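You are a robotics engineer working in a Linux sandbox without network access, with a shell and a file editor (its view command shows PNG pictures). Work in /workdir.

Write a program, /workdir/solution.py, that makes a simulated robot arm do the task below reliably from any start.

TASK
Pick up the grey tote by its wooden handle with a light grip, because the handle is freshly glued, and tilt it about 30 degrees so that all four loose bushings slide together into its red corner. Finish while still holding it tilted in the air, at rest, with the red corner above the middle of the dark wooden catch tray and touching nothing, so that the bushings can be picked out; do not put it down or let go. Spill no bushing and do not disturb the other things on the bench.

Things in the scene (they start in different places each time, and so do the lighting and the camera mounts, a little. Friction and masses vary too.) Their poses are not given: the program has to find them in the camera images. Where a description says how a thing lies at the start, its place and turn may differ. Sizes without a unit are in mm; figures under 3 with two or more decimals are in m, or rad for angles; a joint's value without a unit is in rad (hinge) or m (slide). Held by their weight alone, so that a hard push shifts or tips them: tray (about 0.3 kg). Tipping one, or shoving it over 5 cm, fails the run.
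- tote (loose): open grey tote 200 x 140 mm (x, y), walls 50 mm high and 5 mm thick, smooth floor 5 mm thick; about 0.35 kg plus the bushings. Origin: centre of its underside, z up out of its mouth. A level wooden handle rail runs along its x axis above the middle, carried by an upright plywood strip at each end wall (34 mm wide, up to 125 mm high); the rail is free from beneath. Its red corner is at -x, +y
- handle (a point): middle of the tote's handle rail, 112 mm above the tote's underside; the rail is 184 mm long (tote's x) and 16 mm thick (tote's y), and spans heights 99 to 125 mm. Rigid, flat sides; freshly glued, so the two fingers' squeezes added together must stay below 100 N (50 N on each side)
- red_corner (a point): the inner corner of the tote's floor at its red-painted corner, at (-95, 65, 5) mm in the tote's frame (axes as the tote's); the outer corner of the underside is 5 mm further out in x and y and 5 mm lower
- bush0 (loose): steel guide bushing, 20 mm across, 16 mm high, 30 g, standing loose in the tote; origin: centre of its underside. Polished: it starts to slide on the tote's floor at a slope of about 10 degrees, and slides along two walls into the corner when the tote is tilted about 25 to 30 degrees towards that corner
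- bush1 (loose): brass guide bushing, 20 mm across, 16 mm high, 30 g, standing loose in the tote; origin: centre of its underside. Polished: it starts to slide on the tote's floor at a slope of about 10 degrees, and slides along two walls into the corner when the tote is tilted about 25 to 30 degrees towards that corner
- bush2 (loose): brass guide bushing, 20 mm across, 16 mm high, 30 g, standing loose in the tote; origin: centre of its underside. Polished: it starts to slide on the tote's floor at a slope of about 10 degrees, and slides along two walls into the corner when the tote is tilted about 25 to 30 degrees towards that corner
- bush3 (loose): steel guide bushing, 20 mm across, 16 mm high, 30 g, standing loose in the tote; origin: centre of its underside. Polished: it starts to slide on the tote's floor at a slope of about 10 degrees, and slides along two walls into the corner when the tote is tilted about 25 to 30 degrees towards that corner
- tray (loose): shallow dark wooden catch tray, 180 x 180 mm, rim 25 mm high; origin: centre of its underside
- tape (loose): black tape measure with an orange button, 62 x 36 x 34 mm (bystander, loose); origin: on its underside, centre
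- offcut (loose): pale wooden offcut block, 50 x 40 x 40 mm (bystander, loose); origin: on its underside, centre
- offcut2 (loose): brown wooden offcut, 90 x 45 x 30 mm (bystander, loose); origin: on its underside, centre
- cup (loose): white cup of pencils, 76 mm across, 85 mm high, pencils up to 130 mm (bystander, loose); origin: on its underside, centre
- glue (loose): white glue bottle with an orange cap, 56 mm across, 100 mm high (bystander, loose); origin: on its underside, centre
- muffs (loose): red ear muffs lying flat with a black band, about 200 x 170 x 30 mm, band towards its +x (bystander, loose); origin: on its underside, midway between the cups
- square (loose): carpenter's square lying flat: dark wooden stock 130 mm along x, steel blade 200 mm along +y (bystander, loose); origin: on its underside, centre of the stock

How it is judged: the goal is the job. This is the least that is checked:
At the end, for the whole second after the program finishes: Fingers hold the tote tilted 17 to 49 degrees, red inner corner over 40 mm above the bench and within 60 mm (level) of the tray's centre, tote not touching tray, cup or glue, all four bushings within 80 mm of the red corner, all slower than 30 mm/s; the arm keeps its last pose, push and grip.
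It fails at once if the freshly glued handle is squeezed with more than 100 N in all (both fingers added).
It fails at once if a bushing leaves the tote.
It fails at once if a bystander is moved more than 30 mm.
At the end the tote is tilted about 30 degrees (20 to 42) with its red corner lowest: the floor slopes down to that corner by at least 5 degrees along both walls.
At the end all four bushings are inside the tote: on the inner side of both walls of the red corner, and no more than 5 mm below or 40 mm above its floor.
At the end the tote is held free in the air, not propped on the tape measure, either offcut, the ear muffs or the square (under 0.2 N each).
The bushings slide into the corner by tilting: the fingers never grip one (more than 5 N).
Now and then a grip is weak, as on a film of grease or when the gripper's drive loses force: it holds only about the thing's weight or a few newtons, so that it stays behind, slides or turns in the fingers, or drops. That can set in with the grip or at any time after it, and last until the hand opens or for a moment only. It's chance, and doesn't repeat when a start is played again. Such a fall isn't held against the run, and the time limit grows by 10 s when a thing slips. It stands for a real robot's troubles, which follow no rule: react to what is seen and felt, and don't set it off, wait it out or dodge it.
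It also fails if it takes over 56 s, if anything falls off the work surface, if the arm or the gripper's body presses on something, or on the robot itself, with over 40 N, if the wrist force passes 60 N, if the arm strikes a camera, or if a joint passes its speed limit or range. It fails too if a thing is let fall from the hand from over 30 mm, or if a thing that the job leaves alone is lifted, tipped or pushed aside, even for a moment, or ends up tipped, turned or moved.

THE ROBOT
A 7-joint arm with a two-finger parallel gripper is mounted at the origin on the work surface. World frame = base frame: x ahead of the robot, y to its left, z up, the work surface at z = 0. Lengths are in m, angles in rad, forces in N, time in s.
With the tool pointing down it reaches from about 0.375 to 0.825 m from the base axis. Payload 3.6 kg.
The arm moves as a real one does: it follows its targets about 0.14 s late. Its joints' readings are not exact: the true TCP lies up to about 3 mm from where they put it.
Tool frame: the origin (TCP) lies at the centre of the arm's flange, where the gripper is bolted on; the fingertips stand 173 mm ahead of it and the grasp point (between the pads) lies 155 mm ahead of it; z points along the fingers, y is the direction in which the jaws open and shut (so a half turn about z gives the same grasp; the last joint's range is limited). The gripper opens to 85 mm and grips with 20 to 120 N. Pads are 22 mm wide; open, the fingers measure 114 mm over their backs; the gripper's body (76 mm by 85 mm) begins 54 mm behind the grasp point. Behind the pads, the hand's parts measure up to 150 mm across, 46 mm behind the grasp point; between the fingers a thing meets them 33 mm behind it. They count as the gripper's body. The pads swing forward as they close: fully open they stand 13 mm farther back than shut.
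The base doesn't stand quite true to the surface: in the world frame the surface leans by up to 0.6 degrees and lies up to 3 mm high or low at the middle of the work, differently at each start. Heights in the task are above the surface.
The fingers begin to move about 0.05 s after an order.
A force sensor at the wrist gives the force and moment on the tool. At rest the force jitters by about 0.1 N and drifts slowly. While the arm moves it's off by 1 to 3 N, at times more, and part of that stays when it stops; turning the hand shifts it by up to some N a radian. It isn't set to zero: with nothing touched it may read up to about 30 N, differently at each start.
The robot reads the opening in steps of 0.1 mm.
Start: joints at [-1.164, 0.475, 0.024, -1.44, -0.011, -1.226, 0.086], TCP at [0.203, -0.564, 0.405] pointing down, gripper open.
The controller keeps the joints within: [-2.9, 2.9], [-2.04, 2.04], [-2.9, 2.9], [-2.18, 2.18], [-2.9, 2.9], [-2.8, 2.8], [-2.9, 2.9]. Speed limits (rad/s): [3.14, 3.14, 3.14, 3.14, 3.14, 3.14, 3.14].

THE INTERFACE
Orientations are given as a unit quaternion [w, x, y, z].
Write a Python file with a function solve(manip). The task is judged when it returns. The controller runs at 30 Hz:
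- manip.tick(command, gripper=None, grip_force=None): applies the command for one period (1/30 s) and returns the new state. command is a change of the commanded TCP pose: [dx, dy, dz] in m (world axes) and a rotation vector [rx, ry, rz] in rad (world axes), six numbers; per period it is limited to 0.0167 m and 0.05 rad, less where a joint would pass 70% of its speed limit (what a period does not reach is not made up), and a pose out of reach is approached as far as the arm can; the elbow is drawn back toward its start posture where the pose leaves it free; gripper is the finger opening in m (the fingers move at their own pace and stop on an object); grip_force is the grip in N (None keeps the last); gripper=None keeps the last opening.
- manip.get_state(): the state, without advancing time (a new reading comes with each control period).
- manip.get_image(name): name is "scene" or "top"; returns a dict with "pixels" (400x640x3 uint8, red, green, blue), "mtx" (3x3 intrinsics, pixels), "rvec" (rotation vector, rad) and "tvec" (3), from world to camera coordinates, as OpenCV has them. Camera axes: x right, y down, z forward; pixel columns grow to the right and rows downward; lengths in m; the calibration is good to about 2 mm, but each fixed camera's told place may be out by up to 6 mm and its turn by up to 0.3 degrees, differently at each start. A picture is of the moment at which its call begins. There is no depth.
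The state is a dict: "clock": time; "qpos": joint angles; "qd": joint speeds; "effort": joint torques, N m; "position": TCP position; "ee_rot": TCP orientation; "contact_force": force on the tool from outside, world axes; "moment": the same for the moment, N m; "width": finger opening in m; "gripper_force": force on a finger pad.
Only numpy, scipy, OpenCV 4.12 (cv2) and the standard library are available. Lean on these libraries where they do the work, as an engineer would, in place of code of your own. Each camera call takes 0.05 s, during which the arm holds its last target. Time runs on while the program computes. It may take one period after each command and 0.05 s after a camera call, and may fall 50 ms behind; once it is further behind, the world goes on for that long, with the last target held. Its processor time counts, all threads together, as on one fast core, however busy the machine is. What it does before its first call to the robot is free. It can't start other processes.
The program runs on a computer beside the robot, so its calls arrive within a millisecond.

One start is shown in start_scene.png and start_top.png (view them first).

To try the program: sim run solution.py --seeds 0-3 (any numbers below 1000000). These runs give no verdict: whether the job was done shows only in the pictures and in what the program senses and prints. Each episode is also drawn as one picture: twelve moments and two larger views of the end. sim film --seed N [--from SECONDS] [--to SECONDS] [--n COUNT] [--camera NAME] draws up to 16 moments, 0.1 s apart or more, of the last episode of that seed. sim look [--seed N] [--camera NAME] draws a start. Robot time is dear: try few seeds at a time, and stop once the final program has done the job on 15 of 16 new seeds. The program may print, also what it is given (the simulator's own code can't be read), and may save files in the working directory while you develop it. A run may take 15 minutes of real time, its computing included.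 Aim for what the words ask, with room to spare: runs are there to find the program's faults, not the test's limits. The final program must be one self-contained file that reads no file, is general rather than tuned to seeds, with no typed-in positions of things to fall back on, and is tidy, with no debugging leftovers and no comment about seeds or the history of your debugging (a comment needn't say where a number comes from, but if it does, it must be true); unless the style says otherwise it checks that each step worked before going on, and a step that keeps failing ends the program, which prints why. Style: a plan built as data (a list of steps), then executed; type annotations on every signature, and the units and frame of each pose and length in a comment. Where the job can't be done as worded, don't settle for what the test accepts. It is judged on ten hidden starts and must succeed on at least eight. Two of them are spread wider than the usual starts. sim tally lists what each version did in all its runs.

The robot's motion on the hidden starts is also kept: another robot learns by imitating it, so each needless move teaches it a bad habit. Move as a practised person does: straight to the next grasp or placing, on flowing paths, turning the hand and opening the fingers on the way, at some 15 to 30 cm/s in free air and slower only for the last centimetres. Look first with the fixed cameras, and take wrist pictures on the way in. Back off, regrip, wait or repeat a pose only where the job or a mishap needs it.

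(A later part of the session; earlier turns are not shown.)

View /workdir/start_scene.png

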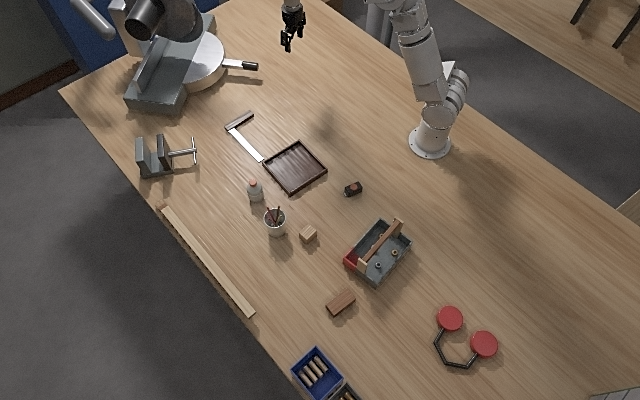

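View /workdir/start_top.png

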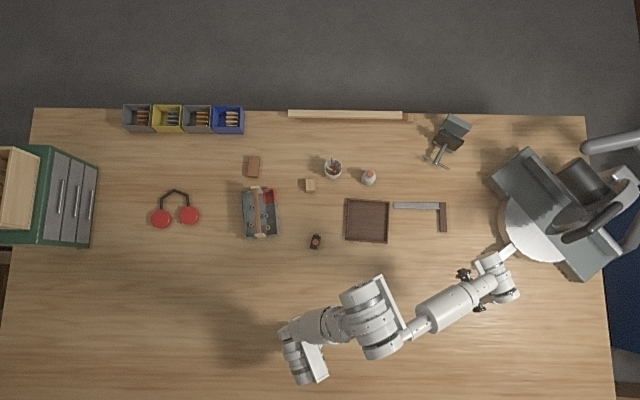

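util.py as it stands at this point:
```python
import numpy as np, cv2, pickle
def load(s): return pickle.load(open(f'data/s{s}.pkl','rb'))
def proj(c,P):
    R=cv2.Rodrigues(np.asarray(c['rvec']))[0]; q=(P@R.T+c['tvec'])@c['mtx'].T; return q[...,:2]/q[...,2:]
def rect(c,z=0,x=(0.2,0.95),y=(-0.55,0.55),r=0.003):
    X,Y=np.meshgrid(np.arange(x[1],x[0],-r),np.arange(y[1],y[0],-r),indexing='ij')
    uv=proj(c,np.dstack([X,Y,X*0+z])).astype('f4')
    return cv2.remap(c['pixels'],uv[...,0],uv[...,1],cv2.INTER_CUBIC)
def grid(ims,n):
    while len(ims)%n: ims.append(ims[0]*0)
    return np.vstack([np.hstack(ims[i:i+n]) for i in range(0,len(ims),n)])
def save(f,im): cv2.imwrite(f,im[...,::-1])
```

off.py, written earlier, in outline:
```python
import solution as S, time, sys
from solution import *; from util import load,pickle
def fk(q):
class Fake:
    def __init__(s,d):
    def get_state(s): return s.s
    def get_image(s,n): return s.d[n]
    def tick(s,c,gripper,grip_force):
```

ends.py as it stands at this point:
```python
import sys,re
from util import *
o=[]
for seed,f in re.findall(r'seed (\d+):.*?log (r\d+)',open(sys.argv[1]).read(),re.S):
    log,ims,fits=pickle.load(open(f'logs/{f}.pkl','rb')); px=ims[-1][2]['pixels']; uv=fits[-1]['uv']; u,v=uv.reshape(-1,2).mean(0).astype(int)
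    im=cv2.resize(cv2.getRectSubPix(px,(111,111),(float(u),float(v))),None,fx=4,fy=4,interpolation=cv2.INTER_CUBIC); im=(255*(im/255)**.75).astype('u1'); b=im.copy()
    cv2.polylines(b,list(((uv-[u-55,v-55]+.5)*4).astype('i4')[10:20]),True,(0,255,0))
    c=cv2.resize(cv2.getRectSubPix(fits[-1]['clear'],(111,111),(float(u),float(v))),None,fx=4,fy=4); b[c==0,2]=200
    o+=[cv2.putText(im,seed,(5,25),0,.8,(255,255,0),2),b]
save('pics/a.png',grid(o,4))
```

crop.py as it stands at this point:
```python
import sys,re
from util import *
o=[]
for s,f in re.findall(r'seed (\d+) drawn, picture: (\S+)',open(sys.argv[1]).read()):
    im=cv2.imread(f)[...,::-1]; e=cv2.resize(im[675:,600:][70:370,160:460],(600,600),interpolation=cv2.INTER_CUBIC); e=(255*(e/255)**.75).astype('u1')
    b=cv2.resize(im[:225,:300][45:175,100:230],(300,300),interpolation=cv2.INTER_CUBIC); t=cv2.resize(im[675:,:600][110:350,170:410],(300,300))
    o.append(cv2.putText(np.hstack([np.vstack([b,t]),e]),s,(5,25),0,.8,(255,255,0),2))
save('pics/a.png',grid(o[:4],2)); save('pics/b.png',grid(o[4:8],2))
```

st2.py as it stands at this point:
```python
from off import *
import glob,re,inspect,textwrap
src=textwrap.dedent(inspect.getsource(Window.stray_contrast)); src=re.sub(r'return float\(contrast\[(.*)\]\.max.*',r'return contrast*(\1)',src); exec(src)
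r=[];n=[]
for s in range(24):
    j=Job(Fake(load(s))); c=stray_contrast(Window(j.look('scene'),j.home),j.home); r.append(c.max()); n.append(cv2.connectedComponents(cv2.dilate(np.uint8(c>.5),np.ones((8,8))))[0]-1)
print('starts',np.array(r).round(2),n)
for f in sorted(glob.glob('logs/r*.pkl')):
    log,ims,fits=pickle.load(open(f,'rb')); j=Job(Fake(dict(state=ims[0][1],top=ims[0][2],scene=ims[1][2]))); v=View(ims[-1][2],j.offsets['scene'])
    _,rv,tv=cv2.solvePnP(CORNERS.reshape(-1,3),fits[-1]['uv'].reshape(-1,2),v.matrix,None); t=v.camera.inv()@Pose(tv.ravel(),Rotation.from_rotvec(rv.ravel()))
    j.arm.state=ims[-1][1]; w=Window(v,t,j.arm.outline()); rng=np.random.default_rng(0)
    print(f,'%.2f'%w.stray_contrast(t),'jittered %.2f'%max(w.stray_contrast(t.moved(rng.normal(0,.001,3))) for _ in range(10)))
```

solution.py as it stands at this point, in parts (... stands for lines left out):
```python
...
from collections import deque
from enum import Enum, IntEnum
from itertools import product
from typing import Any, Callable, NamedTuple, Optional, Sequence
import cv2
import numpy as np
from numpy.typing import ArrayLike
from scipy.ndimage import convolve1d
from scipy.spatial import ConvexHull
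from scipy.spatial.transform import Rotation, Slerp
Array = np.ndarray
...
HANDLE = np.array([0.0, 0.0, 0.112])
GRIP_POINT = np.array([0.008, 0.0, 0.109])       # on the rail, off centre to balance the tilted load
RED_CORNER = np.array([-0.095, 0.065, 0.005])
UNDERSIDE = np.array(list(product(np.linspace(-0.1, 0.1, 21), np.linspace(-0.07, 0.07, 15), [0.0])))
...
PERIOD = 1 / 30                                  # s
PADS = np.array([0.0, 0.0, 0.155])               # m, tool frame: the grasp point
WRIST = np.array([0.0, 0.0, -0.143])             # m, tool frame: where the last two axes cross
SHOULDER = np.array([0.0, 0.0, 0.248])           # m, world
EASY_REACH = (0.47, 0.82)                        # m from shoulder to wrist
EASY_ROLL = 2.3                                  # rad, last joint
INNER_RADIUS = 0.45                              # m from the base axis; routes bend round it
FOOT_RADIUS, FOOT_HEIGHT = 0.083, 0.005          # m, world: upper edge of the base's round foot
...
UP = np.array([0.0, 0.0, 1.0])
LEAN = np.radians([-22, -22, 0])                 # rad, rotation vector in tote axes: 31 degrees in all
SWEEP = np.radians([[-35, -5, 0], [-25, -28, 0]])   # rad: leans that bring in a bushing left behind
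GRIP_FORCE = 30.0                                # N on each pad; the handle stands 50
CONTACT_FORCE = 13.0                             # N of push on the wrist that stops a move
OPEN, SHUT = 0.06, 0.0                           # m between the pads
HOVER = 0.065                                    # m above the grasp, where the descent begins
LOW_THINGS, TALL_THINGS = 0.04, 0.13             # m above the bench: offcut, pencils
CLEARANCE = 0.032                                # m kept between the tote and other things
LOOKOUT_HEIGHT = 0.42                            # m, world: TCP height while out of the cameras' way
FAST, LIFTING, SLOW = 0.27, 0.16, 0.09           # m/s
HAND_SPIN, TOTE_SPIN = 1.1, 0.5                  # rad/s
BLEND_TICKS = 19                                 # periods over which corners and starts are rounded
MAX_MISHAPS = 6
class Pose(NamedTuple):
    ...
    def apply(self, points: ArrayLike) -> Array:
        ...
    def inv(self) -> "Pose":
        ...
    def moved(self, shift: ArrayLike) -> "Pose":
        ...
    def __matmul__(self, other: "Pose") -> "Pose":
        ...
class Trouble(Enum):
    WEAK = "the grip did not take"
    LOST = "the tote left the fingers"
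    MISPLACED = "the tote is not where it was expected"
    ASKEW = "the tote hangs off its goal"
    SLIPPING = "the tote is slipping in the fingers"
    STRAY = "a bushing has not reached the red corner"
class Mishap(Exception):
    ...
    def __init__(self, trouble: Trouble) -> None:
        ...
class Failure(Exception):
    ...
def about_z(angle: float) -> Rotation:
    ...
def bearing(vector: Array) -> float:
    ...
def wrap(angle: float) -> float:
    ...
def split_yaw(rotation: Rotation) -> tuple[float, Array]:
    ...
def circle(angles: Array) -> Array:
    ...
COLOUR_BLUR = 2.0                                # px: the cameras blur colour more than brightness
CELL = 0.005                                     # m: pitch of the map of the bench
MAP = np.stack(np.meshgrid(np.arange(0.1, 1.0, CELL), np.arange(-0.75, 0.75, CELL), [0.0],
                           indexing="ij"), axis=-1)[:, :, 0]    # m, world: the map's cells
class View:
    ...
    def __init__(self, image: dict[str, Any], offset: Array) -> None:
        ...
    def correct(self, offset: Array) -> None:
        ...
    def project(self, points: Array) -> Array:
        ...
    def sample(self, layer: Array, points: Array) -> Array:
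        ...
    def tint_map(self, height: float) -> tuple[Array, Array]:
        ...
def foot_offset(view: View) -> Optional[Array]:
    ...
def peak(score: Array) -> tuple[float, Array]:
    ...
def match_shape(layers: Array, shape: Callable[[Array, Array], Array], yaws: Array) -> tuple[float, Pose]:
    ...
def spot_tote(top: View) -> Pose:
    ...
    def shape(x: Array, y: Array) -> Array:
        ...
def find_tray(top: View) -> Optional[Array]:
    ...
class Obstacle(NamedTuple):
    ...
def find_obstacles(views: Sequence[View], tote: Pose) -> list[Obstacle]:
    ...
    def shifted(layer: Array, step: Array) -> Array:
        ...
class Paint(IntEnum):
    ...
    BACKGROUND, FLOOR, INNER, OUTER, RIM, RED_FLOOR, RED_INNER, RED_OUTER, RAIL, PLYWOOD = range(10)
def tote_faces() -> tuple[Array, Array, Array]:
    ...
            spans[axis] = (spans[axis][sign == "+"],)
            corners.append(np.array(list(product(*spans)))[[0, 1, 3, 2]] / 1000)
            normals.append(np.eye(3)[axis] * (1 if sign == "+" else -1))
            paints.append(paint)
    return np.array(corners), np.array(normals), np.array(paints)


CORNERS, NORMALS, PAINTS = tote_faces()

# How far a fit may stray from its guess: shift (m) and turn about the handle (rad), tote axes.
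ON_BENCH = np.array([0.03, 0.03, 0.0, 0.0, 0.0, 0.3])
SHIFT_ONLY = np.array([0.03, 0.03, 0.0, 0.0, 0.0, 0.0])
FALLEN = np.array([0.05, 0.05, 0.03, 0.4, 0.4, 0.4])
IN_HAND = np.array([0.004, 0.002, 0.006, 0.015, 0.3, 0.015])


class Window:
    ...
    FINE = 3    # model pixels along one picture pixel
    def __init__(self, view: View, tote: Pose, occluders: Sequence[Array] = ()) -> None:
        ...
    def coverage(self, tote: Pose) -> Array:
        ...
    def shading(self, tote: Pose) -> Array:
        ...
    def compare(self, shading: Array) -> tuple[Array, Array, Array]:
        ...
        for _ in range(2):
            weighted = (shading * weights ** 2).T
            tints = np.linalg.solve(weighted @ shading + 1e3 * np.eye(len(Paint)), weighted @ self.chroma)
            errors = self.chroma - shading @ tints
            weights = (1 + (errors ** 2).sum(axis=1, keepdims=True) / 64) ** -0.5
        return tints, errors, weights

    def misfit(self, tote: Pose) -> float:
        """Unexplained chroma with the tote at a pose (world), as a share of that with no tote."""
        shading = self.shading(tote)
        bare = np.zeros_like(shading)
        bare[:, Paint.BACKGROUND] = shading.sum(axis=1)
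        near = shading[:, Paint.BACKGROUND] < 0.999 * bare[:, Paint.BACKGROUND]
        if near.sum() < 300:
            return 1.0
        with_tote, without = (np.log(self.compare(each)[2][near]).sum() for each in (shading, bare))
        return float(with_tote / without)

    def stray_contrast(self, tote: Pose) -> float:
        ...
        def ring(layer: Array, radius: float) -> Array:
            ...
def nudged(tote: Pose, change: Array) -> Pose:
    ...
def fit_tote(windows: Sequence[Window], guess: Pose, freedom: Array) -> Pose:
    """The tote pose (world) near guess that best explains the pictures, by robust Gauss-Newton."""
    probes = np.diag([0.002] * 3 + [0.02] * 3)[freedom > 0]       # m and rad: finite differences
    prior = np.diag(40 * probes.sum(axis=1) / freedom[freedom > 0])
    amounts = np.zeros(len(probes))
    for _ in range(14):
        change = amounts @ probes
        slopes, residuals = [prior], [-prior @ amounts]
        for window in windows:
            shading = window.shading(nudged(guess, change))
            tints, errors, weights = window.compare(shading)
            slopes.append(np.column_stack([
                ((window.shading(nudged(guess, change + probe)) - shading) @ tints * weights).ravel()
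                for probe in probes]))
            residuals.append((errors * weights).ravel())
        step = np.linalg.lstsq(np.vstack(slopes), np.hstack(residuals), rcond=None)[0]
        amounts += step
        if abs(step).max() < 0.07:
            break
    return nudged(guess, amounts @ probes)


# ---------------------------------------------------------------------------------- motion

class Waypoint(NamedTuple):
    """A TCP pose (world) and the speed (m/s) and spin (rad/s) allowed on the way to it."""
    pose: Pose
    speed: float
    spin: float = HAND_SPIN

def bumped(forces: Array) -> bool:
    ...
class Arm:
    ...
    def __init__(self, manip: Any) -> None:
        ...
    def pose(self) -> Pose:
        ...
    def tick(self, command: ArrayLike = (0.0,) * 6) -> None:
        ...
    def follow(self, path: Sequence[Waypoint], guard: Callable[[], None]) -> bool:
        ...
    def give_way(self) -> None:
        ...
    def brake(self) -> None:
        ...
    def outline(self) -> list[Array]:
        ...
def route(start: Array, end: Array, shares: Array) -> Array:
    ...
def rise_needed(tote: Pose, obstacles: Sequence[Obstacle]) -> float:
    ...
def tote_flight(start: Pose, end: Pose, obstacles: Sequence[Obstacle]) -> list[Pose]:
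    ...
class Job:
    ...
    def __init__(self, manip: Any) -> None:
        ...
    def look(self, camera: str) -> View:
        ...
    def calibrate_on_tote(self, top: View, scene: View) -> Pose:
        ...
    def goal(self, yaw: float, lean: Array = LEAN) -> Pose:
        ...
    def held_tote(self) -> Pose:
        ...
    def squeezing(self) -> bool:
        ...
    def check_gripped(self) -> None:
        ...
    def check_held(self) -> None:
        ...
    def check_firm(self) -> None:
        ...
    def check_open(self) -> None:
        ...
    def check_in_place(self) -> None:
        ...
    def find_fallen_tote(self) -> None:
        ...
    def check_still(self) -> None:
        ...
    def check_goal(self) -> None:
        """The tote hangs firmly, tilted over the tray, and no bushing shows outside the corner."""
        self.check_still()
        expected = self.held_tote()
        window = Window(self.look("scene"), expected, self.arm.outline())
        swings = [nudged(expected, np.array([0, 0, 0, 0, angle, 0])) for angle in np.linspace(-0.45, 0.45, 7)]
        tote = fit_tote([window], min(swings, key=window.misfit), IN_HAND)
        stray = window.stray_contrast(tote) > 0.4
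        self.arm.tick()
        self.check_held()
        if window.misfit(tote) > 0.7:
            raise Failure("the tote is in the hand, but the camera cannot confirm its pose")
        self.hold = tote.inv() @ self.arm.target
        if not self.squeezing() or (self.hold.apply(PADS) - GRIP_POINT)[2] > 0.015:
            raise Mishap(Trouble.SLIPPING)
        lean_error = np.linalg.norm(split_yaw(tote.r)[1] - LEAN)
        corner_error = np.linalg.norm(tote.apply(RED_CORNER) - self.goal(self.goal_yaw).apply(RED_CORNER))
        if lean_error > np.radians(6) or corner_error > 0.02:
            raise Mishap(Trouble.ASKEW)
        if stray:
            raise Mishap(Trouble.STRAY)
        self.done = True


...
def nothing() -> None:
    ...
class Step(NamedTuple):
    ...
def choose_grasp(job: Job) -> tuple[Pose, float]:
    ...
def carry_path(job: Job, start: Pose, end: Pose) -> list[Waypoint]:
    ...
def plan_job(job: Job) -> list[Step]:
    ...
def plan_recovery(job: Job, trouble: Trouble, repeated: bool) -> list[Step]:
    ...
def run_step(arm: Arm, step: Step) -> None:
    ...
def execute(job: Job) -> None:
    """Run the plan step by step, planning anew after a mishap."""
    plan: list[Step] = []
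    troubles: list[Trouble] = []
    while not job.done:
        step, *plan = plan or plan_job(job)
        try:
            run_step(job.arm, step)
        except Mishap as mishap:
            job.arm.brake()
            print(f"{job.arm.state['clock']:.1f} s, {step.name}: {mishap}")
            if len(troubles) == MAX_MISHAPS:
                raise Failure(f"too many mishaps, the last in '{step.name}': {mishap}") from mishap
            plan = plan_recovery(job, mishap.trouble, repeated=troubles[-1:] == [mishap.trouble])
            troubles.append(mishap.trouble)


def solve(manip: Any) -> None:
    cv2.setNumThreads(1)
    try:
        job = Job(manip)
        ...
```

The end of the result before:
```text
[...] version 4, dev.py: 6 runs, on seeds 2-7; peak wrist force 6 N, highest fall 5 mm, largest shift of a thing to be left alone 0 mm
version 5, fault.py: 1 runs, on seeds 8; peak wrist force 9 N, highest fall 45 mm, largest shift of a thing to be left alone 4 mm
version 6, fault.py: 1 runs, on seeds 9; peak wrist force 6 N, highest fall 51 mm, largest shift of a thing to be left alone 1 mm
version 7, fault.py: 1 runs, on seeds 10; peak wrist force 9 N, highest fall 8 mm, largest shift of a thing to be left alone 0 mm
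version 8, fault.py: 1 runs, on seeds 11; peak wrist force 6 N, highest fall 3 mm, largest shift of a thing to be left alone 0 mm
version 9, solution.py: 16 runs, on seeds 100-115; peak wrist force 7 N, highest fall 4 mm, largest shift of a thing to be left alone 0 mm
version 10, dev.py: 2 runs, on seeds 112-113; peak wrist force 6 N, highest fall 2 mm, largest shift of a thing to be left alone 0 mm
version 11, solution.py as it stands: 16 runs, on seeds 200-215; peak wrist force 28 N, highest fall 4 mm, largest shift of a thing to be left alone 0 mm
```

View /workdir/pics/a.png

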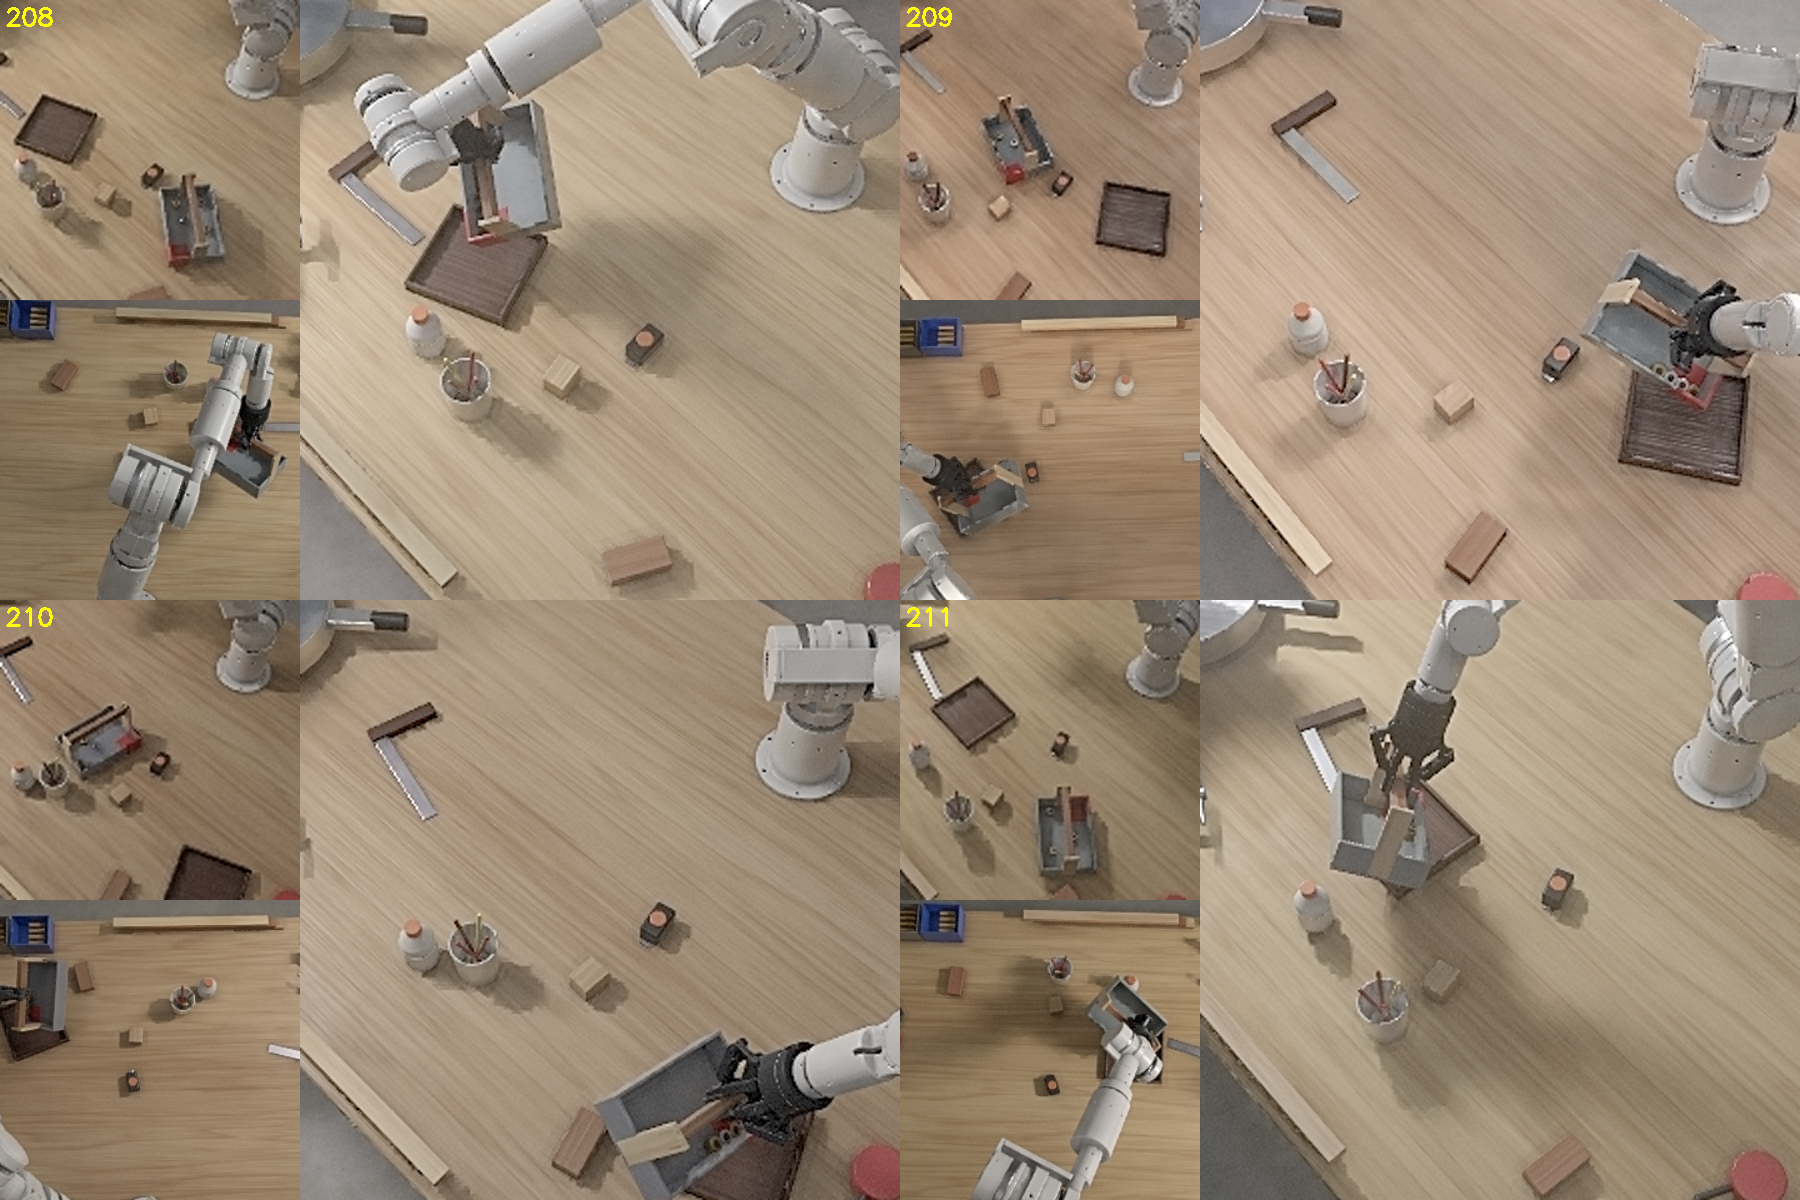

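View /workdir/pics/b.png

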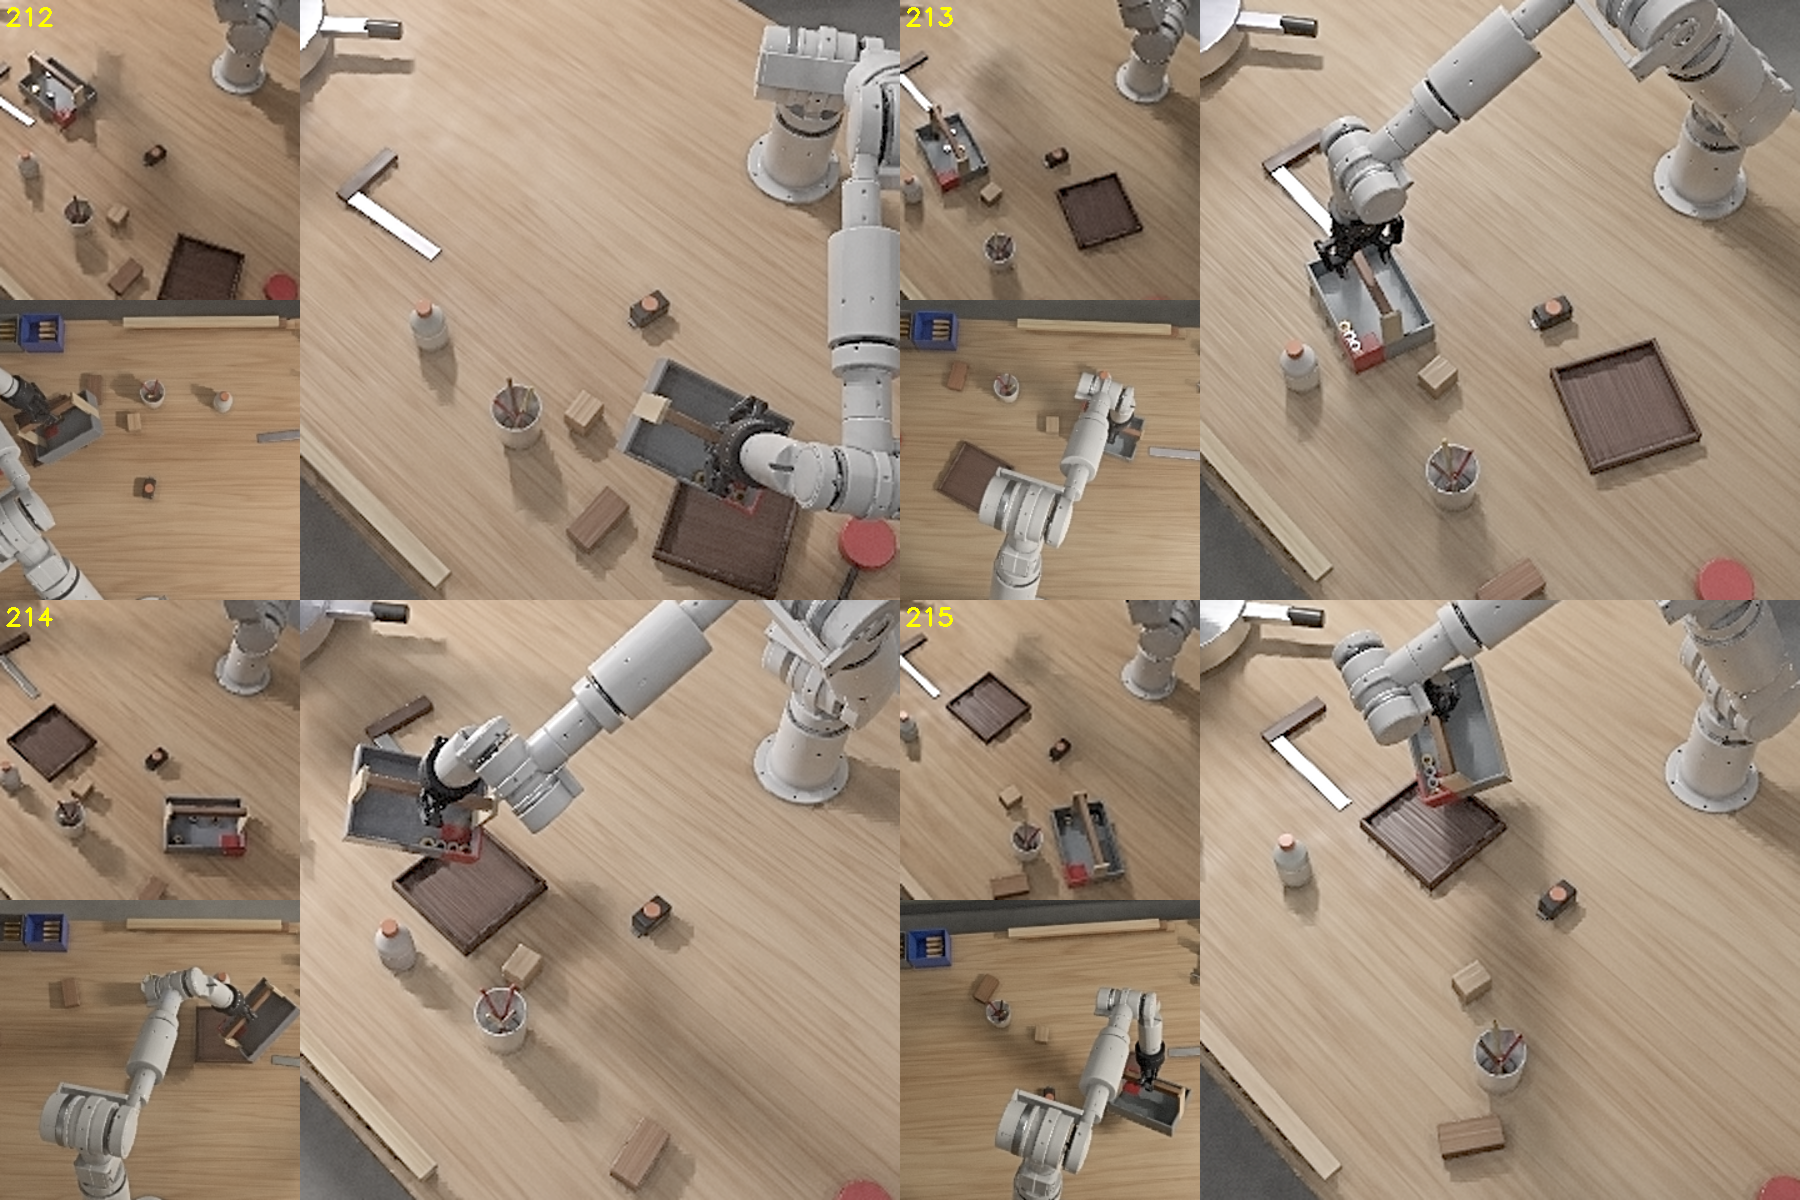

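```bash
cd /workdir; cp solution.py v11.py; (cat solution.py wrap.py; echo "MAX_MISHAPS=1") > dev.py; sim run dev.py --seeds 213 | tee out.txt | grep -v drawn; python3 - <<'E'
import re
from util import *
f=re.findall(r'log (r\d+)',open('out.txt').read())[0]; log,ims,fits=pickle.load(open(f'logs/{f}.pkl','rb')); o=[]
for I,F in zip(ims[2:],fits[3:]):
    uv=F['uv']; u,v=uv.reshape(-1,2).mean(0).astype(int); g=lambda a: cv2.resize(cv2.getRectSubPix(a,(151,151),(float(u),float(v))),None,fx=4,fy=4,interpolation=cv2.INTER_CUBIC)
    im=g(I[2]['pixels']); b=im.copy(); b[g(F['clear'])==0,2]=220; cv2.polylines(b,list(((uv-[u-75,v-75]+.5)*4).astype('i4')[10:]),True,(0,255,0)); o+=[im,b]
save('pics/a.png',grid(o,2))
E
```

View /workdir/pics/a.png

```text
seed 213: ran (11.77 s, 0.51 s of it while the program computed)
  peaks (forces smoothed over 0.04 s; joint_speed as a share of its limit): {'wrist_N': 6.7, 'joint_speed': 0.26}
  printed:
    fit misfit [0.26] stray 0.00 [ 4.2 -1.9  0.8] [-0.6  0.3  0.2]
    8.2 s, lift, carry and tilt: the tote hangs off its goal
    fit misfit [0.42] stray 0.00 [ 0.1 -0.3  1. ] [0.2 0.9 0.4]
    10.5 s, correct the pose: the tote hangs off its goal
    Stopped: too many mishaps, the last in 'correct the pose': the tote hangs off its goal
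    log r807566
1 run
```

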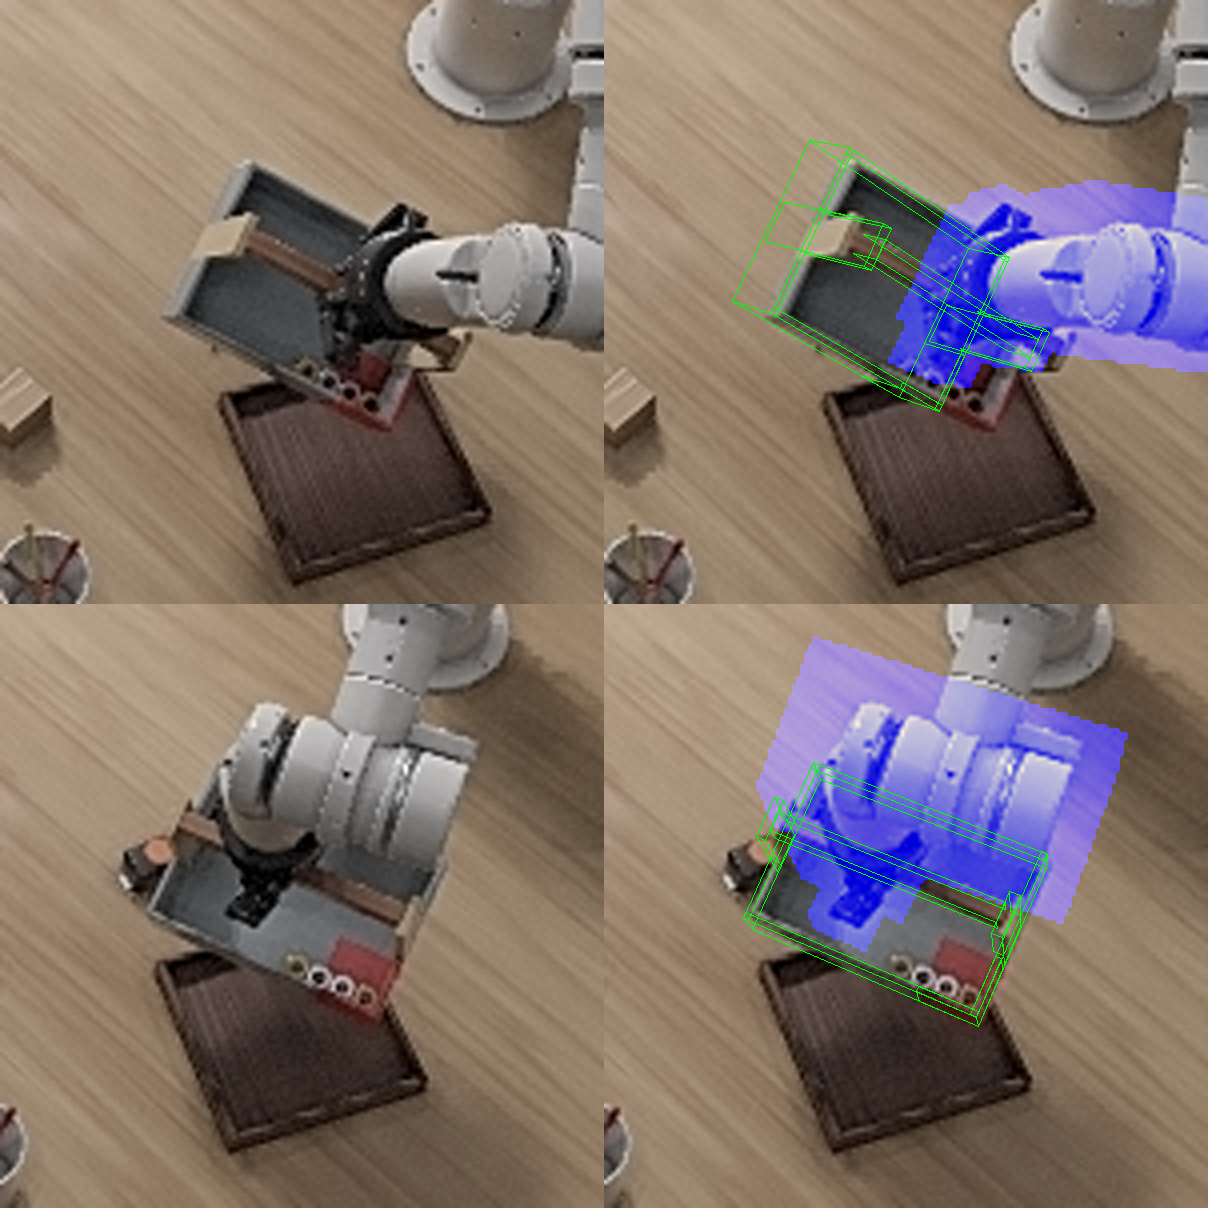

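```bash
cd /workdir; python3 - <<'E'
s=open('v11.py').read()
def rep(a,b):
    global s
    assert s.count(a)==1,a
    s=s.replace(a,b)
rep('''CORNERS, NORMALS, PAINTS = tote_faces()
''','''CORNERS, NORMALS, PAINTS = tote_faces()
MATERIALS = np.eye(4)[[0, 1, 1, 1, 1, 2, 2, 2, 3, 3]]    # each Paint as background, grey, red or wood
''')
rep('''    def misfit(self''','''    def cost(self, tote: Pose) -> float:
        """Unexplained chroma in the whole window, one tint to a material: it ranks tote poses (world)."""
        return float(-np.log(self.compare(self.shading(tote) @ MATERIALS)[2]).sum())

    def misfit(self''')
rep('''    return nudged(guess, amounts @ probes)

''','''    return nudged(guess, amounts @ probes)


def fit_held_tote(window: Window, expected: Pose) -> Pose:
    """The held tote's pose (world): near the expected one, unless it has clearly swung between the pads."""
    tote = fit_tote([window], expected, IN_HAND)
    swings = [nudged(expected, np.array([0, 0, 0, 0, angle, 0])) for angle in np.linspace(-0.5, 0.5, 11)]
    swung = fit_tote([window], min(swings, key=window.cost), IN_HAND)
    return swung if window.cost(swung) < 0.93 * window.cost(tote) else tote

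''')
rep('''        swings = [nudged(expected, np.array([0, 0, 0, 0, angle, 0])) for angle in np.linspace(-0.45, 0.45, 7)]
        tote = fit_tote([window], min(swings, key=window.misfit), IN_HAND)
''','''        tote = fit_held_tote(window, expected)
''')
a=s.index('    plan: list[Step] = []'); b=s.index('def solve')
s=s[:a]+'''    plan: list[Step] = []
    mishaps, last_trouble = 0, None
    while not job.done:
        if not plan:
            plan, last_trouble = plan_job(job), None
        step = plan.pop(0)
        try:
            run_step(job.arm, step)
        except Mishap as mishap:
            job.arm.brake()
            print(f"{job.arm.state['clock']:.1f} s, {step.name}: {mishap}")
            mishaps += 1
            if mishaps > MAX_MISHAPS:
                raise Failure(f"too many mishaps, the last in '{step.name}': {mishap}") from mishap
            plan = plan_recovery(job, mishap.trouble, repeated=mishap.trouble is last_trouble)
            last_trouble = mishap.trouble


'''+s[b:]
open('solution.py','w').write(s)
E
cat > st3.py <<'E'
from off import *
import glob
for f in sorted(glob.glob('logs/r*.pkl')):
  log,ims,fits=pickle.load(open(f,'rb')); j=Job(Fake(dict(state=ims[0][1],top=ims[0][2],scene=ims[1][2])))
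  for k in ((-2,-1) if '807566' in f else (-1,)):
    v=View(ims[k][2],j.offsets['scene']); hold=choose_grasp(j)[0]; j.arm.state=ims[k][1]
    _,rv,tv=cv2.solvePnP(CORNERS.reshape(-1,3),fits[k]['uv'].reshape(-1,2),v.matrix,None); t=v.camera.inv()@Pose(tv.ravel(),Rotation.from_rotvec(rv.ravel()))
    if k==-2: t=j.arm.pose()@hold.inv()
    sw=lambda a,z=0: nudged(t,np.array([0,0,z,0,np.radians(a),0])); out=[]
    for a,z in ((0,0),(-22,0),(-14,.008),(-8,0),(8,.008),(14,0),(22,0)):
        w=Window(v,sw(a,z),j.arm.outline()); out.append(np.degrees((t.inv()@fit_held_tote(w,sw(a,z))).r.magnitude()))
    w=Window(v,t,j.arm.outline()); t0=time.process_time(); g=fit_held_tote(w,t); dt=time.process_time()-t0
    print(f,'err deg',np.array(out).round(1),'wrong/true cost',np.array([w.cost(sw(a))/w.cost(g) for a in (-26,-17,-8,8,17,26)]).round(2),'misfit %.2f t %.2f'%(w.misfit(g),dt))
E
OPENBLAS_NUM_THREADS=1 python3 st3.py
```

```text
Traceback (most recent call last):
  File "/workdir/st3.py", line 11, in <module>
    w=Window(v,sw(a,z),j.arm.outline()); out.append(np.degrees((t.inv()@fit_held_tote(w,sw(a,z))).r.magnitude()))
                                                                        ~~~~~~~~~~~~~^^^^^^^^^^^
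  File "/workdir/solution.py", line 426, in fit_held_tote
    swung = fit_tote([window], min(swings, key=window.cost), IN_HAND)
                               ~~~^^^^^^^^^^^^^^^^^^^^^^^^^
  File "/workdir/solution.py", line 355, in cost
    return float(-np.log(self.compare(self.shading(tote) @ MATERIALS)[2]).sum())
                         ~~~~~~~~~~~~^^^^^^^^^^^^^^^^^^^^^^^^^^^^^^^^
  File "/workdir/solution.py", line 348, in compare
    tints = np.linalg.solve(weighted @ shading + 1e3 * np.eye(len(Paint)), weighted @ self.chroma)
                            ~~~~~~~~~~~~~~~~~~~^~~~~~~~~~~~~~~~~~~~~~~~~~
ValueError: operands could not be broadcast together with shapes (4,4) (10,10)
```

```bash
cd /workdir; sed -i 's/1e3 \* np.eye(len(Paint))/1e3 * np.eye(len(weighted))/' solution.py; OPENBLAS_NUM_THREADS=1 python3 st3.py
```

```text
logs/r284866.pkl err deg [0.4 0.4 0.5 0.3 0.2 0.4 2.6] wrong/true cost [1.83 1.62 1.28 1.27 1.55 1.74] misfit 0.21 t 0.17
logs/r361650.pkl err deg [0.3 0.3 0.8 0.2 0.5 0.9 2.1] wrong/true cost [1.49 1.36 1.13 1.11 1.27 1.48] misfit 0.28 t 0.09
logs/r401150.pkl err deg [0.3 0.4 0.2 0.4 0.2 0.4 1. ] wrong/true cost [2.14 1.86 1.4  1.22 1.57 1.85] misfit 0.24 t 0.06
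logs/r488824.pkl err deg [0.1 0.9 0.5 0.1 0.5 0.1 0.3] wrong/true cost [2.25 1.87 1.39 1.43 1.95 2.35] misfit 0.15 t 0.17
logs/r489105.pkl err deg [0.6 0.4 0.5 0.2 0.5 0.4 0.5] wrong/true cost [2.03 1.61 1.23 1.18 1.5  1.86] misfit 0.15 t 0.17
logs/r508587.pkl err deg [1.2 1.  0.5 0.2 2.1 1.7 0.3] wrong/true cost [1.7  1.58 1.3  1.22 1.35 1.49] misfit 0.13 t 0.22
logs/r531048.pkl err deg [0.2 0.2 0.3 0.3 0.2 0.3 1.7] wrong/true cost [2.37 2.07 1.52 1.3  1.65 1.93] misfit 0.14 t 0.22
logs/r546605.pkl err deg [0.3 0.2 0.4 0.3 0.3 0.3 0.6] wrong/true cost [2.32 1.99 1.43 1.37 1.76 2.13] misfit 0.19 t 0.05
logs/r694526.pkl err deg [0.2 0.3 0.6 0.3 4.8 4.3 7.5] wrong/true cost [1.69 1.47 1.16 1.08 1.18 1.39] misfit 0.20 t 0.04
logs/r721638.pkl err deg [0.5 0.8 0.6 0.6 0.5 0.4 0.4] wrong/true cost [1.98 1.76 1.37 1.3  1.64 1.9 ] misfit 0.11 t 0.15
logs/r775128.pkl err deg [0.6 1.3 0.4 0.5 0.5 3.4 0.6] wrong/true cost [1.61 1.44 1.19 1.11 1.22 1.2 ] misfit 0.34 t 0.13
logs/r807566.pkl err deg [0.8 0.5 0.4 0.2 0.3 1.2 1.4] wrong/true cost [1.48 1.37 1.22 1.18 1.37 1.5 ] misfit 0.16 t 0.17
logs/r807566.pkl err deg [0.7 0.4 1.4 0.9 0.6 2.7 0.4] wrong/true cost [1.27 1.27 1.21 1.1  1.26 1.34] misfit 0.41 t 0.14
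logs/r828603.pkl err deg [0.7 1.3 0.5 0.8 0.6 0.6 1.6] wrong/true cost [1.48 1.42 1.21 1.17 1.32 1.45] misfit 0.18 t 0.18
```

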